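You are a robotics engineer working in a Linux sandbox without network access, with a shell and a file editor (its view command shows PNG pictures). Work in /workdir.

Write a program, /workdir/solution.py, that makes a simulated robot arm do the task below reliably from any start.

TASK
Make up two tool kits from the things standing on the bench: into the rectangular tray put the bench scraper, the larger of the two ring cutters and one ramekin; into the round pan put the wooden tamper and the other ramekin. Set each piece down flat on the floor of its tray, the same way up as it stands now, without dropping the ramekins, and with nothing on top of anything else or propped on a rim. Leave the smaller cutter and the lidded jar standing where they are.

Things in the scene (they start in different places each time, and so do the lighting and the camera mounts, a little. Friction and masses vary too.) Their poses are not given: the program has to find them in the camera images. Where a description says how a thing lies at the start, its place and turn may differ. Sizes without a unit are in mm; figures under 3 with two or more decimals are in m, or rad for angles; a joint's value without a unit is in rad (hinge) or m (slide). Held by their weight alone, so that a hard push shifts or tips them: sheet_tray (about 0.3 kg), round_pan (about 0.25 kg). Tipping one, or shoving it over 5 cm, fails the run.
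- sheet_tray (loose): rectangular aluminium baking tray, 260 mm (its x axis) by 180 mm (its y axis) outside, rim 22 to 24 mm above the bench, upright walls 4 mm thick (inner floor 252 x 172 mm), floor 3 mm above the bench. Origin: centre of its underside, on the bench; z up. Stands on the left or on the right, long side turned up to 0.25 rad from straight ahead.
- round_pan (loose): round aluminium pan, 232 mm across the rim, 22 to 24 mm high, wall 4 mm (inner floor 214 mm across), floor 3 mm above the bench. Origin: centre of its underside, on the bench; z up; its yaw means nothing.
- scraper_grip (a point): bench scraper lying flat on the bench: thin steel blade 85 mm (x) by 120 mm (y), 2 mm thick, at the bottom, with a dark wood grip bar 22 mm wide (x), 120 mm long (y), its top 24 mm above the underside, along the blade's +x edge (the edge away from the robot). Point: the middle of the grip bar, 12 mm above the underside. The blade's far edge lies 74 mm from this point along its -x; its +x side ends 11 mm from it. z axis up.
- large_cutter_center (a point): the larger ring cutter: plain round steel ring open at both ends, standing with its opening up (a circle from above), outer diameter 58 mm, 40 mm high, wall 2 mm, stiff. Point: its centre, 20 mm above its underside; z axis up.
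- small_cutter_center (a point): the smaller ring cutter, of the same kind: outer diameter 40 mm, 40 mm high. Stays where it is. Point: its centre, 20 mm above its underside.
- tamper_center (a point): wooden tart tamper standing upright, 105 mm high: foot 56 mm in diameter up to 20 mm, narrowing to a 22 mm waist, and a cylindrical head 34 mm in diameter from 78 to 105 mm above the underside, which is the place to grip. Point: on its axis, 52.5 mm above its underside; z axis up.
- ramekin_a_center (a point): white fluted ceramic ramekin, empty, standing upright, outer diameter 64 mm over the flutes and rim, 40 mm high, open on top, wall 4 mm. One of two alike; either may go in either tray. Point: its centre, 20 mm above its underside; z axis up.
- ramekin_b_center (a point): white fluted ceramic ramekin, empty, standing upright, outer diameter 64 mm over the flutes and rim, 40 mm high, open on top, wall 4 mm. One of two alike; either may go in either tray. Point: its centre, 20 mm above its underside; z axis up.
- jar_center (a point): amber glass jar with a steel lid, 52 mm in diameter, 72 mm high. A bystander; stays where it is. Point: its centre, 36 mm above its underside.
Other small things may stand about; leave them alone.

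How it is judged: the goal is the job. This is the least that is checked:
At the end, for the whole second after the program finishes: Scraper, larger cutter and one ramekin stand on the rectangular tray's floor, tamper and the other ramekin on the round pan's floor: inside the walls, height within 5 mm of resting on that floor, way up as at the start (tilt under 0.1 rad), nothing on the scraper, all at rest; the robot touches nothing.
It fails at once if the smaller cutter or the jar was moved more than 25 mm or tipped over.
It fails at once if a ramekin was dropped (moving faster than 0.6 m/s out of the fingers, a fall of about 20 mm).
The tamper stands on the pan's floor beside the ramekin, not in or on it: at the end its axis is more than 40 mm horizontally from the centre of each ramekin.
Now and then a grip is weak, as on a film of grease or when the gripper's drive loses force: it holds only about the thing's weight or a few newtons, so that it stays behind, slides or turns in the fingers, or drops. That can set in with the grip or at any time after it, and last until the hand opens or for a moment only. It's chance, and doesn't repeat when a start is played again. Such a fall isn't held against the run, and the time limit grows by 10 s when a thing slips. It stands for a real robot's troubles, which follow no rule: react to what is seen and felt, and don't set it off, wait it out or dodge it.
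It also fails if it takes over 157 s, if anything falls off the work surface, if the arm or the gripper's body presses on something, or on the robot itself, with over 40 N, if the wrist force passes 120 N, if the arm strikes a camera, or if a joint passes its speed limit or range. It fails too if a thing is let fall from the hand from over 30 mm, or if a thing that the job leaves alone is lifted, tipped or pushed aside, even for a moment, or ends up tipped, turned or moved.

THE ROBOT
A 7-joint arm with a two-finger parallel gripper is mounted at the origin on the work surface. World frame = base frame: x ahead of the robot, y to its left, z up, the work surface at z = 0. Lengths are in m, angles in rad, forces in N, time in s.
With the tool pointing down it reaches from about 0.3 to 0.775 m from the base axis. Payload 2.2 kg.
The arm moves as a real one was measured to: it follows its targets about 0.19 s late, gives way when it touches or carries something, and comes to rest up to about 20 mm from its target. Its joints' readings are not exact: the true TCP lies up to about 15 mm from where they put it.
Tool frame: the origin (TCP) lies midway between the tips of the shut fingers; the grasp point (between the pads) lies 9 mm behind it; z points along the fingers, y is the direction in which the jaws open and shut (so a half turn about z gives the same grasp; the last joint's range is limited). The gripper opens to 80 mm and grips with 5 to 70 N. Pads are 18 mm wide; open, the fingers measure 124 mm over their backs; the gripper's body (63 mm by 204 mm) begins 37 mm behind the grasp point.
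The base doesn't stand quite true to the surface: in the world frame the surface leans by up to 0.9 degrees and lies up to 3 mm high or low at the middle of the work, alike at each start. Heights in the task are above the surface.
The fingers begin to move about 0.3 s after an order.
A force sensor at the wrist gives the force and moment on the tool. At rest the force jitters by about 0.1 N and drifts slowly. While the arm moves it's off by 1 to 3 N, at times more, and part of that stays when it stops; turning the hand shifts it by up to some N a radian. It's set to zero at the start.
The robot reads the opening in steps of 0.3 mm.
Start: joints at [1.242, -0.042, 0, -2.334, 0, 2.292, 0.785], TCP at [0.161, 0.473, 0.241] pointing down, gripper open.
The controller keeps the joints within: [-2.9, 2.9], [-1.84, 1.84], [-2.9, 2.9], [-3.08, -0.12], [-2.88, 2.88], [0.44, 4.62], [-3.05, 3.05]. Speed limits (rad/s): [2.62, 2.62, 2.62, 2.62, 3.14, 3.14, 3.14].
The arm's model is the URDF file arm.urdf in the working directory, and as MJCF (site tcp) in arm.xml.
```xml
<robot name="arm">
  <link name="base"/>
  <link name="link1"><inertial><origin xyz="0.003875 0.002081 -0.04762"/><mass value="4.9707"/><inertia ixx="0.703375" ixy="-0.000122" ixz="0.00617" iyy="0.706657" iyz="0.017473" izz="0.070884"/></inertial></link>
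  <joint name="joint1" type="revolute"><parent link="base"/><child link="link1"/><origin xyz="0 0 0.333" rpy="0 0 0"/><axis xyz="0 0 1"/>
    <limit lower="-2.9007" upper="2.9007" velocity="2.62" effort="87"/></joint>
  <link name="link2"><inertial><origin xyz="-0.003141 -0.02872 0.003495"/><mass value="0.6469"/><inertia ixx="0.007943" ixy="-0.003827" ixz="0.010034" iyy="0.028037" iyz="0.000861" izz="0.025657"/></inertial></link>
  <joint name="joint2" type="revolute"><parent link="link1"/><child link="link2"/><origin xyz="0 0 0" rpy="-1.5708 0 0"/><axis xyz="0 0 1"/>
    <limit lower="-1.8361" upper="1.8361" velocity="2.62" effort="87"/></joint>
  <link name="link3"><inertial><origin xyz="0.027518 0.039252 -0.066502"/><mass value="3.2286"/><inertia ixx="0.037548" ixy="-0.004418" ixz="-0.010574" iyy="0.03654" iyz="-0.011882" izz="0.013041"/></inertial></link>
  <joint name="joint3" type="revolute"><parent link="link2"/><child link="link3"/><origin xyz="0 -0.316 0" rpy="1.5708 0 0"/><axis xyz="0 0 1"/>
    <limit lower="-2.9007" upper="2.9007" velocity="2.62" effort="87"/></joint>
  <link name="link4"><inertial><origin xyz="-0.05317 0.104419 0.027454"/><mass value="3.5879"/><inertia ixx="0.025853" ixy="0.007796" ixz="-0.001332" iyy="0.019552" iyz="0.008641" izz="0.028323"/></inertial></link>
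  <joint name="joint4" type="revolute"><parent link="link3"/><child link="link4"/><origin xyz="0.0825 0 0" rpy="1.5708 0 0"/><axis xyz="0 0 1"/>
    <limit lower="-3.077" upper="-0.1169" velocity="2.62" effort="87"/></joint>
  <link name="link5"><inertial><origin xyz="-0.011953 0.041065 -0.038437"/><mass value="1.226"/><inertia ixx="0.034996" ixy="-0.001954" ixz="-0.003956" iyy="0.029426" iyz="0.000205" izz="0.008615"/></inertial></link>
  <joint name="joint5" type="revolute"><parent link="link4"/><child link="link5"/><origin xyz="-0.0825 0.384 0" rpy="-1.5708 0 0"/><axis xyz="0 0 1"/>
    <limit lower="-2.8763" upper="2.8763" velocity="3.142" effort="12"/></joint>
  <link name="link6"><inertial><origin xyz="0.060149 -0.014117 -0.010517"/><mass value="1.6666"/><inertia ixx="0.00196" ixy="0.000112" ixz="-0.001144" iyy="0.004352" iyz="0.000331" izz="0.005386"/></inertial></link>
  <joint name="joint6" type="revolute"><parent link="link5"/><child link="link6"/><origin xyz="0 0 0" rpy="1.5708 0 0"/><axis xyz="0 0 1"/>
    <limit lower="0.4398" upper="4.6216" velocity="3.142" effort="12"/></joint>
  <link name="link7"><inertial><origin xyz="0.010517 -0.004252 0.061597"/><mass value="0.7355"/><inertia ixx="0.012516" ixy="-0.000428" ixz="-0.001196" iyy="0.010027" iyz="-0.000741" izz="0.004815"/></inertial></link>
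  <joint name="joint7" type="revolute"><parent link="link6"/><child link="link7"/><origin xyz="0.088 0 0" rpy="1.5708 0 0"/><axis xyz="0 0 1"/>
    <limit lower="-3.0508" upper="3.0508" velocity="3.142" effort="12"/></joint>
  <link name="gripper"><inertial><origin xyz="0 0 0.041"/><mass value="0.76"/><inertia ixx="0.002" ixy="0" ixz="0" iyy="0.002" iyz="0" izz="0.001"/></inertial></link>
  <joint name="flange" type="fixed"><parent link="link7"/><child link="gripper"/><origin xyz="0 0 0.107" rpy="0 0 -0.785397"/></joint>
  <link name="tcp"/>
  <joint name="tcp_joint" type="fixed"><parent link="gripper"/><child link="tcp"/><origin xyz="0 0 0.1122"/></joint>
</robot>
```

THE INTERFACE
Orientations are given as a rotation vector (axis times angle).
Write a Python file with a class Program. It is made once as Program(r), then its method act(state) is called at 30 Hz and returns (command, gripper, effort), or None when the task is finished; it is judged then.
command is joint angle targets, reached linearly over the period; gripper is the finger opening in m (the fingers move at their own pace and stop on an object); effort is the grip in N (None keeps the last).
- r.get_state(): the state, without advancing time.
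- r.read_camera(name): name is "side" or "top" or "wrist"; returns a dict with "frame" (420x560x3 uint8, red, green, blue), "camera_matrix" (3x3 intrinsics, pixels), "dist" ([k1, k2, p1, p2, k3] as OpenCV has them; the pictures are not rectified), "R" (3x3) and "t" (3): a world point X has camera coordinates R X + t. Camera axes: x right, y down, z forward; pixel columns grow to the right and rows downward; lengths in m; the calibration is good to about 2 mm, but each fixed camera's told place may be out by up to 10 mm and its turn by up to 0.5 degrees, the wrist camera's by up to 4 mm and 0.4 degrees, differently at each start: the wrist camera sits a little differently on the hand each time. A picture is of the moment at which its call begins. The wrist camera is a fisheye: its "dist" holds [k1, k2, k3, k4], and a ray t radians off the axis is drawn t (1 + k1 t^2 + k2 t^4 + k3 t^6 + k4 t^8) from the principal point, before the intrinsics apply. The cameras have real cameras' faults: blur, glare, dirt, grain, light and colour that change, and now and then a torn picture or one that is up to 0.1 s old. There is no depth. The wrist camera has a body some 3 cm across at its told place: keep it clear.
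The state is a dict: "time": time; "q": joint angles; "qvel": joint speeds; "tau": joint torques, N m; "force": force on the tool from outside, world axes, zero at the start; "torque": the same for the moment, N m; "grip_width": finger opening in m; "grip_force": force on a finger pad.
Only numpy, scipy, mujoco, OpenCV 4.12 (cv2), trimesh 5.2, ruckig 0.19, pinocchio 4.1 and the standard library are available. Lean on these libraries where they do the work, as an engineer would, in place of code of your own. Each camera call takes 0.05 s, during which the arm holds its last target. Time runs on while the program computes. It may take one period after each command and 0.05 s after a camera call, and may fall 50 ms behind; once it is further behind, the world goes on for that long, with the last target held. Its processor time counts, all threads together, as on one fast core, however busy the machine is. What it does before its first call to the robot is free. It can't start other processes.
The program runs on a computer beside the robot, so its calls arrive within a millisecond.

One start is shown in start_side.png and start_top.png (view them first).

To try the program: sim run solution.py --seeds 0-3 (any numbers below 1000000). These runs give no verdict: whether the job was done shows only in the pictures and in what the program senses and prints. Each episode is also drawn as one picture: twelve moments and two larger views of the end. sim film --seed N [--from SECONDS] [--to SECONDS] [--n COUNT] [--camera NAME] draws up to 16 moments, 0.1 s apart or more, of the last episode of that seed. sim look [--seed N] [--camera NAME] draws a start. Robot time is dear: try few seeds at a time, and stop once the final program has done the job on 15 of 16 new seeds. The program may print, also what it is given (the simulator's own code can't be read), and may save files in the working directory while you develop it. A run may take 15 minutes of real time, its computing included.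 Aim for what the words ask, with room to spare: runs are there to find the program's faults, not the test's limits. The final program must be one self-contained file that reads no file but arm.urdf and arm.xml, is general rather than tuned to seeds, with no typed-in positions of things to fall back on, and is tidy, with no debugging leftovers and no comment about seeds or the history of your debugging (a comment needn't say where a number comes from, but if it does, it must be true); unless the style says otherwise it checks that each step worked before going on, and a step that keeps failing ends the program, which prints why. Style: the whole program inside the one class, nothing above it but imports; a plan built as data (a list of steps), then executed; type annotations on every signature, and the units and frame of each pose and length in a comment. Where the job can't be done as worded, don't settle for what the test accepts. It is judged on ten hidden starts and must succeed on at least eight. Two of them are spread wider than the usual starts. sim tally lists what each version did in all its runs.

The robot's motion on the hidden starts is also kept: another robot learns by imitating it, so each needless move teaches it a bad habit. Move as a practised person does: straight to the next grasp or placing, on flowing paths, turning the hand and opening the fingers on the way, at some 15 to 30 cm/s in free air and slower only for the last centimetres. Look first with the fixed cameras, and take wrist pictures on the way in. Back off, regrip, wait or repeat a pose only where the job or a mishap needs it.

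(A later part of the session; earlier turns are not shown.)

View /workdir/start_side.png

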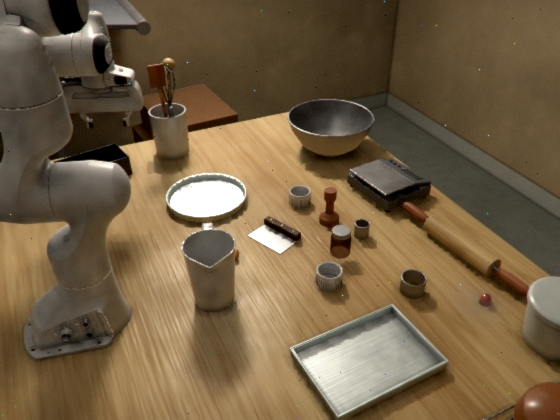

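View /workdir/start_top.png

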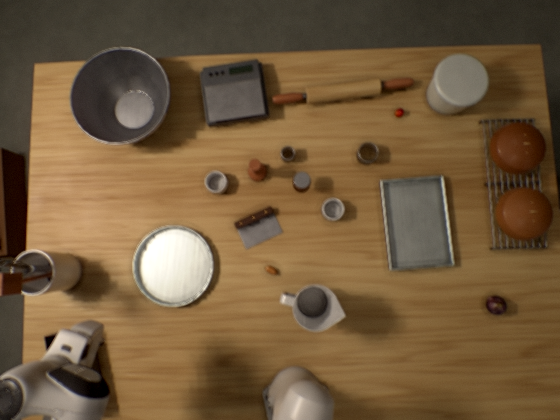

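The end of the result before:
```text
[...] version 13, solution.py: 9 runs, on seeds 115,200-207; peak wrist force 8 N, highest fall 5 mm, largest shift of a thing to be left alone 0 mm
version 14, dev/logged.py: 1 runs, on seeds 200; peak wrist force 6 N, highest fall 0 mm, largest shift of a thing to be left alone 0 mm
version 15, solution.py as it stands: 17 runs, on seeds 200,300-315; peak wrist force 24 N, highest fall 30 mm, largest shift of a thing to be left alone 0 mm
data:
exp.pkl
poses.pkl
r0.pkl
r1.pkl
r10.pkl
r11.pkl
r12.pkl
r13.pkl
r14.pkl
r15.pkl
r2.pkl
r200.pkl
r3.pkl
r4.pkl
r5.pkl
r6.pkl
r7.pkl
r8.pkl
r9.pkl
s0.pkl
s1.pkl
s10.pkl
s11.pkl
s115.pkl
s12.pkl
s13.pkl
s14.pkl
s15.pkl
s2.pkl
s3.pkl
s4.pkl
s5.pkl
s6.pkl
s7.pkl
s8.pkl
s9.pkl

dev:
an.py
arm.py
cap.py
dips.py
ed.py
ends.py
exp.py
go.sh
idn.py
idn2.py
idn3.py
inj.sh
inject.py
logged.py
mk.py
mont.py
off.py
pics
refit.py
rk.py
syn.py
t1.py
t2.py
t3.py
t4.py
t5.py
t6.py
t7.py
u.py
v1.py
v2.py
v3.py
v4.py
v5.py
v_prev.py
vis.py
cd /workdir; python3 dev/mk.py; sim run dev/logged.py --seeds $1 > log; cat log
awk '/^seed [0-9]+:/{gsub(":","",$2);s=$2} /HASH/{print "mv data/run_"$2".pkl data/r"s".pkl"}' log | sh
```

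View /workdir/pics/part_2_315.png

```bash
cd /workdir && sed -n 310,755p solution.py
```

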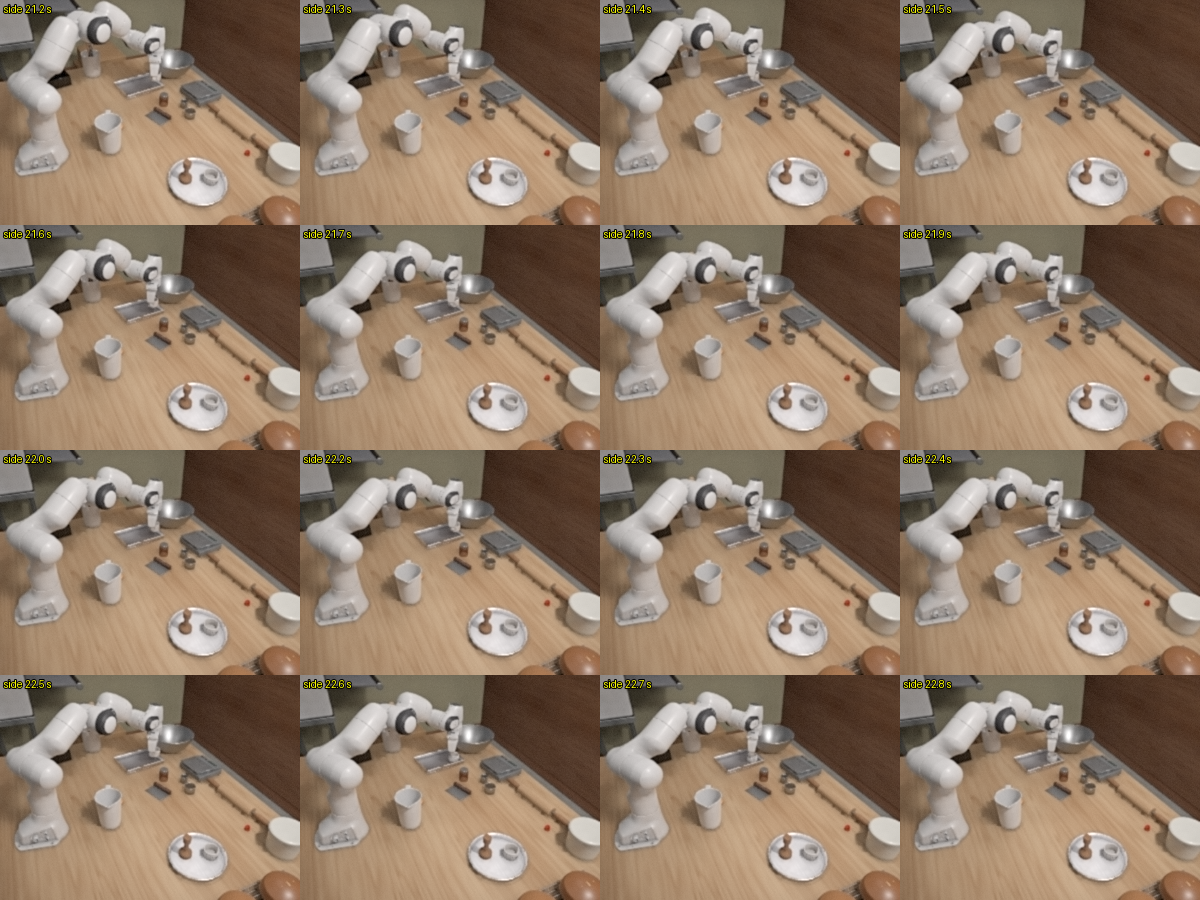

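```text
            fixes = [track.pose, fix]
        track.pose, track.last = np.median(fixes, axis=0), fix

    def in_view(self, name: str, pose: np.ndarray) -> bool:
        """Whether the top of a thing at `pose` (arm frame) is near and in the wrist picture."""
        place, axes = self.forward(self.state["q"])
        x, y, z = (pose[:3] + [0, 0, self.kind(name).height] - place) @ axes - self.CAMERA
        return self.apart(pose, place) < 0.13 and -0.85 * z < x < 0.1 * z and abs(y) < 0.65 * z

    def set_down(self, goal: np.ndarray) -> Iterator[None]:
        """Lowers the held piece to the hand pose `goal` (arm frame) until the floor is felt."""
        slow_from = goal[2] + 0.014  # m, arm frame
        self.target, self.arrival = np.r_[goal[:2], slow_from, goal[3:]], -self.CREEP
        unloaded, free_trim = [self.state["force"][2]], self.trim
        pressed = deque([0.0], maxlen=3)  # N, the last few upward forces
        deadline = self.clock + 4.0
        while min(pressed) < 5 * self.TOUCH:
            if self.clock > deadline:
                raise self.Failure(f"the floor was not felt under the {self.held}")
            if self.reference[2] < slow_from + 0.0005:
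                self.target[2], self.arrival, self.rise = goal[2] - 0.025, 0.0, self.CREEP
            yield
            self.check_hold()
            pressed.append(self.state["force"][2] - np.median(unloaded))
            if pressed[-1] < self.TOUCH:
                unloaded.append(self.state["force"][2])
            elif self.hand_pose()[2] < goal[2] + 0.010:
                break
            elif min(pressed) > self.TOUCH:
                # An early touch: the piece has shifted in the jaws, so let the floor push it back.
                self.effort = self.LOOSE_GRIP
        self.trim = free_trim
        self.halt()

    def let_go(self) -> Iterator[None]:
        """Opens the jaws a little and waits until they have left the piece."""
        self.held = None
        width = self.state["grip_width"]
        self.opening = min(width + self.RELEASE, 0.08)
        deadline = self.clock + 2.0
        while self.state["grip_width"] < min(width + 0.003, 0.078):
            if self.clock > deadline:
                raise self.Failure("the jaws do not open")
            yield

    def check_hold(self) -> None:
        """Raises a mishap if the jaws have closed on where the held piece was."""
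        if self.held and self.state["grip_width"] < self.kind(self.held).width - 0.008:
            self.poses[self.held][:2] = self.in_map(self.hand_pose()[:4])[:2]
            self.held = None
            raise self.Mishap("it slipped out of the jaws")

    def recover(self, piece: str) -> Iterator[None]:
        """Finds a piece again: from where the hand is, and failing that from higher up."""
        self.brake()
        self.opening, self.effort = self.kind(piece).opening, self.GRIP
        for height in (self.kind(piece).height + 0.035, 0.2, 0.28):  # m, map frame
            self.target[2] = max(self.target[2], height + self.offset[2])
            yield from self.settle()
            pose = self.search(piece)
            if pose is not None:
                self.poses[piece] = pose
                last_one = list(self.jobs.values()).count(self.jobs[piece]) == 1
                in_its_slot = self.apart(pose, self.slots[piece]) < 0.015
                if self.is_stowed(piece) and (last_one or in_its_slot):
                    self.strike_off(piece)
                return
        raise self.Failure(f"the {piece} is not to be seen standing upright")

    def is_stowed(self, piece: str) -> bool:
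        """Whether the map has the piece inside its tray's walls and clear of the other pieces."""
        pose, tray = self.poses[piece], self.jobs[piece]
        edge = self.footprint(piece, pose)
        inside = self.distance(tray, self.poses[tray], edge).max() < 0.003 - self.WALL[tray]
        others = [name for name in self.poses if name not in (piece, tray)]
        clear = all(self.distance(name, self.poses[name], edge).min() > -0.003 for name in others)
        return inside and clear

    def strike_off(self, piece: str) -> None:
        """Counts a piece as done: it stands on its tray's floor."""
        self.poses[piece][2] = self.FLOOR
        del self.jobs[piece]

    # ---------------------------------------------------------------- planning

    def make_plan(self) -> list[Step]:
        """A pick and a place for each piece still to be moved, then the hand's withdrawal."""
        self.slots = self.lay_out("pan") | self.lay_out("tray")
        poses, hand = dict(self.poses), self.reference
        waiting, plan = list(self.jobs), []
        while waiting:
            # The order of the jobs holds, but a hemmed-in piece waits for its neighbours to go.
            tries = []
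            for piece in waiting:
                tries.append(self.plan_transfer(piece, self.slots[piece], poses, hand))
                if tries[-1][0] > 0.006:
                    break
            room, steps = max(tries, key=lambda option: option[0])
            piece, hand = steps[1].piece, steps[1].hand
            if room < -0.005:
                raise self.Failure(f"there is no room for the hand at the {piece}")
            poses[piece] = self.slots[piece]
            waiting.remove(piece)
            plan += steps
        above = np.r_[hand[:2], max(hand[2], 0.13), hand[3:]]
        return plan + [self.Step("withdraw", "", "", above, above[:4])]

    def lay_out(self, tray: str) -> dict[str, np.ndarray]:
        """Poses (map frame) for the pieces bound for a tray: well apart, in reach, and near."""
        pieces = [piece for piece, bound_for in self.jobs.items() if bound_for == tray]
        slots = [self.slots_along_wall(piece, tray) for piece in pieces]
        settled = [name for name in self.poses if name not in (*self.jobs, "tray", "pan")]
        cost = np.zeros([len(options) for options in slots])
        for i, (piece, options) in enumerate(zip(pieces, slots)):
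            edges = self.footprint(piece, options)
            radius = np.hypot(*options[:, :2].T)
            own = 5 * self.apart(options, self.poses[piece])
            own += 300 * np.abs(radius - np.clip(radius, *self.REACH))
            for name in settled:
                own += self.crowding(self.distance(name, self.poses[name], edges).min(-1) / 2)
            cost += np.expand_dims(own, [k for k in range(len(pieces)) if k != i])
            for j in range(i + 1, len(pieces)):
                gaps = np.array([self.distance(pieces[j], at, edges).min(-1) for at in slots[j]])
                rest = [k for k in range(len(pieces)) if k not in (i, j)]
                cost += np.expand_dims(self.crowding(gaps.T / 2), rest)
        best = np.unravel_index(cost.argmin(), cost.shape)
        return {piece: options[k] for piece, options, k in zip(pieces, slots, best)}

    def slots_along_wall(self, piece: str, tray: str) -> np.ndarray:
        """Poses (map frame) that keep the piece WALL_GAP from the tray's wall."""
        radius = self.kind(piece).radius
        inset = self.WALL[tray] + self.WALL_GAP + radius  # m, from the tray's outline
        if tray == "pan":
            local = self.arc(self.KINDS["pan"].radius - inset - 0.004, 0.0)[:, :2]
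        else:
            back, front, half = self.BOXES["tray"]
            x0, x1, y = self.BOXES.get(piece, (0.0, 0.0, 0.0))
            xs = np.linspace(back + inset - x0, front - inset - x1, 13)
            ys = np.linspace(-1, 1, 7) * (half - inset - y)
            local = np.vstack([self.grid(xs, ys[[0, -1]]), self.grid(xs[[0, -1]], ys[1:-1])])
        pose = self.poses[tray]
        xy = pose[:2] + self.turned(local, pose[3])
        return np.c_[xy, np.full((len(xy), 2), [self.FLOOR, pose[3]])]

    def plan_transfer(
        self, piece: str, slot: np.ndarray, poses: dict[str, np.ndarray], hand: np.ndarray
    ) -> tuple[float, list[Step]]:
        """The least room round the hand (m) and the two steps that take a piece to its slot.

        `slot`, `poses` and the hand pose `hand` that the transfer starts from: map frame.
        """
        kind, pose = self.kind(piece), poses[piece]
        if kind.radius:
            grasps = self.grid([0.0], np.radians(np.arange(-180, 180, 10)), [0.0])
        else:
            grasps = self.grid(np.arange(-4, 5) * 0.01, [-np.pi / 2, np.pi / 2], [0.0, -0.4, 0.4])
        shift, yaw, lean = grasps.T  # m along the piece's y, rad from its x, rad about tool y
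        things = self.columns({name: at for name, at in poses.items() if name != piece})
        hands, rooms, costs = [], [], []
        for at, opening in ((pose, kind.opening), (slot, kind.width + self.RELEASE / 2)):
            xy = at[:2] + self.turned(np.c_[0 * shift, shift], at[3])
            bearing = np.arctan2(xy[:, 1], xy[:, 0])
            twist = self.wrapped(at[3] + yaw - bearing)
            z = at[2] + kind.grip_z + 0.008 * np.abs(lean)
            hands.append(np.c_[xy, z, bearing + twist, lean])
            points = self.hand_points(opening)
            room, from_clutter = (
                np.maximum(*self.gaps(hands[-1], points, columns)).min((1, 2), initial=0.1)
                for columns in (things, self.clutter)
            )
            rooms.append(room)
            # Leaning with the camera uppermost winds the last joint further towards its stop.
            wound_up = (twist > 2.1) | (twist * (1 + 2 * lean.clip(0)) < -2.1)
            awkward = 0.3 * np.abs(twist) + 999 * wound_up
            costs.append(self.crowding(room) + self.crowding(from_clutter.clip(0.005)) + awkward)
        costs[0] += 0.4 * np.abs(hands[0][:, 3] - hand[3]) + 100 * np.abs(shift) + 8 * np.abs(lean)
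        cost = costs[0][:, None] + costs[1] + 0.4 * np.abs(hands[0][:, 3, None] - hands[1][:, 3])
        if not kind.radius:
            cost[~np.eye(len(grasps), dtype=bool)] = np.inf
        i, j = np.unravel_index(cost.argmin(), cost.shape)
        return min(rooms[0][i], rooms[1][j]), [
            self.Step("pick", piece, piece, hands[0][i], pose),
            self.Step("place", piece, self.jobs[piece], hands[1][j], slot),
        ]

    def grazing_heights(self, goal: np.ndarray, opening: float) -> tuple[np.ndarray, np.ndarray]:
        """Along the line from the hand pose `goal` (arm frame) back to the hand: the distance (m)
        to go, and the TCP height (m, arm frame) at which the hand, `opening` m open, or its load
        would graze something."""
        path = np.linspace(goal, self.reference, 24)
        hands = path - np.r_[self.offset, 0, 0]
        hands[:, 2] = 0.0
        points = self.hand_points(max(opening, self.state["grip_width"]))
        if self.held:
            kind = self.kind(self.held)
            spread = (kind.radius, kind.radius) if kind.radius else (0.08, 0.074)
            load = self.grid(*(np.linspace(-s, s, 5) for s in spread), [kind.grip_z])
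            points = np.vstack([points, load])
        columns = self.columns({name: at for name, at in self.poses.items() if name != self.held})
        beside, above = self.gaps(hands, points, np.vstack([columns, self.clutter]))
        to_go = self.apart(path, goal)
        berth = np.minimum(0.013 + 0.3 * np.minimum(to_go, to_go[::-1]), self.HEADROOM)
        in_the_way = beside < berth[:, None, None]
        heights = (-above).max((1, 2), where=in_the_way, initial=points[:, 2].max())
        return to_go, heights + self.offset[2]

    def arch(self, to_go: np.ndarray, grazing: np.ndarray) -> np.ndarray:
        """TCP heights (m, arm frame) to aim for at each distance to go: up early, then a glide."""
        headroom = np.interp(to_go, [0.0, 0.03, 0.15], [0.014, self.HEADROOM, 0.035])
        heights = np.maximum.accumulate(grazing + headroom)
        if self.reference[2] > heights[-1]:
            heights = np.maximum(heights, np.linspace(heights[0], self.reference[2], len(heights)))
        return 0.6 * to_go + np.maximum.accumulate((heights - 0.6 * to_go)[::-1])[::-1]

    def hand_points(self, opening: float) -> np.ndarray:
        """Points (m, tool frame) under the fingers, `opening` m apart, the body and the camera."""
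        inner, sides = min(opening, 0.08) / 2, np.array([[1], [-1]])
        return np.vstack([
            self.grid([-0.009, 0.009], (sides * (inner + np.array([0, 0.015]))).ravel(), [0.0]),
            self.grid([-0.011, 0.011], sides[:, 0] * (inner + 0.022), [-0.018]),
            self.grid([-0.032, 0.0, 0.032], np.linspace(-0.102, 0.102, 11), [-0.046]),
            self.grid([0.05, 0.09], [-0.026, 0.011], [-0.073]),
        ])

    def columns(self, poses: dict[str, np.ndarray]) -> np.ndarray:
        """The things as upright cylinders (x, y, radius, top), m, map frame."""
        columns = []
        for name, pose in poses.items():
            kind = self.kind(name)
            if name in self.WALL:
                xy, radius = self.footprint(name, pose), 0.006
            elif name == "scraper":
                bar = self.grid([0.0], np.linspace(-0.05, 0.05, 7))
                xy, radius = pose[:2] + self.turned(bar, pose[3]), 0.013
            else:
                xy, radius = pose[None, :2], kind.radius
            columns.append(np.c_[xy, np.full((len(xy), 2), [radius, pose[2] + kind.height])])
        return np.vstack(columns)

    def gaps(
        self, hands: np.ndarray, points: np.ndarray, columns: np.ndarray
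    ) -> tuple[np.ndarray, np.ndarray]:
        """How far (m) tool-frame points are beside and above nearby columns, for hand poses in
        the map frame. Both results are indexed [hand, point, column]."""
        columns = columns[self.apart(columns[:, None], hands).min(1) < 0.17].astype(np.float32)
        world = hands[:, None, :3] + points @ self.orientation(hands).transpose(0, 2, 1)
        x, y, z = world.astype(np.float32).transpose(2, 0, 1)[..., None]
        beside = np.sqrt((x - columns[:, 0]) ** 2 + (y - columns[:, 1]) ** 2) - columns[:, 2]
        return beside, z - columns[:, 3]

    @staticmethod
    def crowding(room: np.ndarray) -> np.ndarray:
        """The cost of having only so much room (m) to spare."""
        return (np.maximum(0.022 - room, 0.0) / 0.006) ** 2 + 50 * (room < 0.003)

    # ---------------------------------------------------------------- seeing

    def survey(self) -> None:
        """Fills the map from the two fixed cameras."""
        top, side = self.look("top", 3), self.look("side", 3)
        self.poses = {}
        shifts = [
            self.find_flat_thing(top, side, name, turn)
            for name, turn in (("tray", 0.4), ("pan", 0.0), ("scraper", 0.9))
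        ]
        self.side_shift = np.median(shifts, axis=0) * [1, 1, 0, 0]
        self.offset = self.side_shift[:3] / 2
        self.find_round_things(top, side)
        self.find_clutter(top, side)

    def find_flat_thing(self, top: View, side: View, name: str, turn: float) -> np.ndarray:
        """Maps a thing that is turned by up to `turn` rad; returns its pose as the side camera
        has it minus its pose in the map."""
        xs, ys = np.arange(0.26, 0.76, 0.012), np.arange(-0.56, 0.56, 0.012)
        options = self.grid(xs, ys, [0.0], np.arange(-turn, turn + 0.01, 0.2))
        for other, pose in self.poses.items():
            options = options[self.distance(other, pose, options) > 0.01]
        scores, fits = self.match(top, name, options, soft=True), []
        for _ in range(8):
            rough = options[scores.argmax()]
            scores[self.apart(options, rough) < 0.03] = -np.inf
            pose, from_top = self.fit(top, name, rough, 0.012)
            shifted, from_side = self.fit(side, name, pose, 0.036)
            fits.append((from_top + from_side, pose, shifted))
        score, self.poses[name], shifted = max(fits, key=lambda fit: fit[0])
        if score < 1.0:
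            raise self.Failure(f"the fixed cameras do not show the {name}")
        return shifted - self.poses[name]

    def find_round_things(self, top: View, side: View) -> None:
        """Gives each round thing the spot that makes the best whole without overlaps."""
        xs, ys = np.arange(0.30, 0.80, 0.005), np.arange(-0.38, 0.38, 0.005)
        spots = self.grid(xs, ys, [0.0], [0.0])
        free = np.all([self.distance(*item, spots) > 0.012 for item in self.poses.items()], axis=0)
        peaks = {}
        for kind in {self.kind_name(name) for name in self.ROUND_THINGS}:
            from_top, from_side = np.zeros((2, len(xs), len(ys)), np.float32)
            from_top.flat[free] = self.match(top, kind, spots[free])
            from_side.flat[free] = self.match(side, kind, spots[free] + self.side_shift)
            both = from_top + cv2.dilate(from_side, np.ones((3, 3)))
            found = np.flatnonzero(both == cv2.dilate(both, np.ones((7, 7))))
            found = found[np.argsort(-both.flat[found])[:6]]
            peaks[kind] = np.c_[spots[found], both.flat[found]]
        options = np.array([peaks[self.kind_name(name)] for name in self.ROUND_THINGS])
        things = np.arange(len(options))
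        wholes = options[things, self.grid(*[np.arange(6)] * len(things))]
        total = wholes[..., 4].sum(1)
        for (i, one), (j, other) in itertools.combinations(enumerate(self.ROUND_THINGS), 2):
            least = self.kind(one).radius + self.kind(other).radius - 0.008
            total[self.apart(wholes[:, i], wholes[:, j]) < least] = -np.inf
        for name, choice in zip(self.ROUND_THINGS, wholes[total.argmax()]):
            if choice[4] < 0.5:
                raise self.Failure(f"the fixed cameras do not show the {name}")
            self.poses[name] = self.fit(top, name, choice[:4], 0.004)[0]

    def find_clutter(self, top: View, side: View) -> None:
        """Marks as taken the space that looks pale in both views and is no known thing's."""
        cells = self.grid(np.arange(0.2, 0.9, 0.02), np.arange(-0.64, 0.64, 0.02))
        for name, pose in self.poses.items():
            cells = cells[self.distance(name, pose, cells) > 0.03]
        tops = np.zeros(len(cells))
        for z in np.arange(0.02, 0.19, 0.02):
            taken = np.ones(len(cells), bool)
            for view, moved in ((top, cells), (side, cells + self.side_shift[:2])):
                u, v, w = view.projection @ np.c_[moved, np.full((len(cells), 2), [z, 1.0])].T
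                pixels = np.c_[u / w, v / w].astype(np.float32)[None]
                taken &= cv2.remap(view.soft, pixels, None, cv2.INTER_LINEAR)[0, :, 2] > 0.5
            tops[taken & (tops > z - 0.05)] = z
        self.clutter = np.c_[cells, np.full(len(cells), 0.014), tops][tops > 0]

    def look(self, camera: str, shots: int = 1) -> View:
        """Takes pictures and reduces their median to edge directions and tint."""
        pictures = [self.robot.read_camera(camera) for _ in range(shots)]
        picture, size = pictures[0], pictures[0]["frame"].shape[1::-1]
        matrix = picture["camera_matrix"].copy()
        if camera == "wrist":
            matrix[[0, 1], [0, 1]] *= 0.85
        if camera not in self.undistortion:
            lens = cv2.fisheye if camera == "wrist" else cv2
            self.undistortion[camera] = lens.initUndistortRectifyMap(
                picture["camera_matrix"], picture["dist"], np.eye(3), matrix, size, cv2.CV_16SC2
            )
        if shots > 1:
            frames = [p["frame"] / np.float32(p["frame"].mean()) for p in pictures]
            frame = np.median(frames, axis=0) * np.float32(picture["frame"].mean())
        else:
            frame = cv2.medianBlur(picture["frame"], 3)
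        frame = cv2.remap(
            frame, *self.undistortion[camera], cv2.INTER_LINEAR, borderMode=cv2.BORDER_REPLICATE
        )
        # Logarithms make the channels (brightness, blueness, redness) blind to the light's colour.
        logs = cv2.log(cv2.GaussianBlur(frame.astype(np.float32), (5, 5), 0.8) + 12)
        channels = cv2.transform(logs, np.float32([[0.3, 0.5, 0.2], [-1, 0, 1], [2, -2, 0]]))
        gx, gy = cv2.Sobel(channels, -1, 1, 0), cv2.Sobel(channels, -1, 0, 1)
        xx, yy, xy = (cv2.transform(g, np.ones((1, 3))) for g in (gx * gx, gy * gy, gx * gy))
        energy = xx + yy
        energy += 9 * np.median(energy[::6, ::6]) + 1e-4
        # Tint is +1 where a pixel is paler than what is round about it, -1 where it is redder.
        pale = channels[..., 1] - 0.7 * channels[..., 2]
        if camera == "wrist":
            tint = np.tanh((pale - cv2.blur(pale, (25, 25))) / 0.12)
        else:
            small = cv2.resize(pale, None, fx=0.25, fy=0.25, interpolation=cv2.INTER_AREA)
            bench = cv2.medianBlur(np.clip(small * 60 + 200, 0, 255).astype(np.uint8), 21)
            tint = np.tanh((pale - (cv2.resize(bench.astype(np.float32), size) - 200) / 60) / 0.3)
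        sharp = cv2.merge([(xx - yy) / energy, 2 * xy / energy, tint])
        soft = cv2.blur(sharp, (7, 7) if camera == "wrist" else (3, 3))
        projection = (matrix @ np.c_[picture["R"], picture["t"]]).astype(np.float32)
        return self.View(camera, projection, -picture["R"].T @ picture["t"], sharp, soft)

    def match(self, view: View, name: str, poses: np.ndarray, soft: bool = False) -> np.ndarray:
        """How well the thing's outline fits the view at each pose (the view's frame)."""
        if len(poses) > 2000:
            parts = np.array_split(poses, len(poses) // 2000 + 1)
            return np.concatenate([self.match(view, name, part, soft) for part in parts])
        edges, patches = self.outlines[self.kind_name(name), view.camera]
        yaw = poses[:, 3]
        if self.kind(name).radius:
            yaw = np.arctan2(view.eye[1] - poses[:, 1], view.eye[0] - poses[:, 0])
        frames = np.zeros((len(poses), 4, 4), np.float32)
        frames[:, 0, 0] = frames[:, 1, 1] = np.cos(yaw)
        frames[:, 1, 0], frames[:, 0, 1] = np.sin(yaw), -np.sin(yaw)
        frames[:, 2, 2] = frames[:, 3, 3] = 1.0
        frames[:, :3, 3] = poses[:, :3]
        to_pixels = np.ascontiguousarray((view.projection @ frames).transpose(1, 0, 2))
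        points = np.vstack([edges[:, :3], patches[:, :3]])
        u, v, depth = to_pixels @ np.c_[points, np.ones(len(points), np.float32)].T
        u, v, n = u / depth, v / depth, len(edges)
        du, dv, dw = to_pixels[..., :3] @ edges[:, 3:].T
        du, dv = du - u[:, :n] * dw, dv - v[:, :n] * dw
        found = cv2.remap(view.soft if soft else view.sharp, u, v, cv2.INTER_LINEAR)
        along = found[:, :n, 0] * (dv * dv - du * du) - found[:, :n, 1] * 2 * du * dv
        score = (along / (du * du + dv * dv + 1e-9)).mean(1) + 0.5 * found[:, n:, 2] @ patches[:, 3]
        in_picture = (found[:, :n, 2] != 0).mean(1)
        return score / np.maximum(in_picture, 0.6)

    def fit(
        self, view: View, name: str, guess: np.ndarray, reach: float
    ) -> tuple[np.ndarray, float]:
        """The best pose (the view's frame) within `reach` m of a guess at its height; its score."""
        yaws = np.zeros(1) if self.kind(name).radius else np.arange(-2, 3) * 0.05
        steps = np.arange(-reach, reach + 1e-6, 0.004)
        pose = guess
        for scale in (1.0, 0.4, 0.16):
            options = pose + scale * self.grid(steps, steps, [0.0], yaws)
            scores = self.match(view, name, options)
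            pose, steps = options[scores.argmax()], np.arange(-2, 3) * 0.004
        return pose, scores.max()

    def locate(
        self, view: View, name: str, guess: np.ndarray, reach: float, depth: float
    ) -> tuple[np.ndarray, float]:
        """The best pose (arm frame) in a wrist view, about `reach` m across and `depth` m up or
        down from a guess at most, and its score."""
        kind = self.kind(name)
        ray = guess[:3] + [0, 0, kind.height] - view.eye
        # Heights are tried along the line of sight, where they change only the apparent size.
        axes = np.array([[1, 0, 0, 0], [0, 1, 0, 0], [*(ray / ray[2]), 0], [0, 0, 0, 1]])
        steps = np.arange(-reach, reach + 1e-6, 0.003)
        heights = np.linspace(-depth, depth, 5 if depth else 1)
        options = guess + self.grid(steps, steps, heights, [0.0]) @ axes
        scores = self.match(view, name, options, soft=True).reshape(-1, len(heights))
        starts = options[scores.argmax(0) * len(heights) + np.arange(len(heights))]
        unit = np.array([-1, 0, 1])
        moves = self.grid(unit, unit, 3 * unit if depth else [0], [0] if kind.radius else 12 * unit)
        for size in (0.0016, 0.0012, 0.0008, 0.0005, 0.0003):
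            options = starts[:, None] + size * moves @ axes
            scores = self.match(view, name, options.reshape(-1, 4), soft=size > 0.001)
            starts = options[np.arange(len(starts)), scores.reshape(len(starts), -1).argmax(1)]
        return options.reshape(-1, 4)[scores.argmax()], scores.max()

    def search(self, piece: str) -> np.ndarray | None:
        """The pose (map frame) at which the wrist and side cameras show a lost piece, if any."""
        wrist, side, kind = self.look("wrist"), self.look("side"), self.kind(piece)
        steps = np.arange(-0.18, 0.18, 0.004 if kind.radius else 0.007)
        yaws = [0.0] if kind.radius else np.arange(-1.2, 1.21, 0.15)
        options = self.poses[piece] * [1, 1, 0, 1] + self.grid(steps, steps, [0.0], yaws)
        eye = wrist.eye - self.offset
        for name in set(self.ROUND_THINGS) - {piece}:
            # Leave out spots where another thing is, or where its top would pass for the piece's.
            other = self.poses[name]
            scale = (eye[2] - kind.height) / (eye[2] - self.kind(name).height)
            options = options[self.apart(options, other) > 0.03]
            options = options[self.apart(options, eye + scale * (other[:3] - eye)) > 0.02]
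        scores = self.match(wrist, piece, self.in_arm(options), soft=True)
        found = []
```

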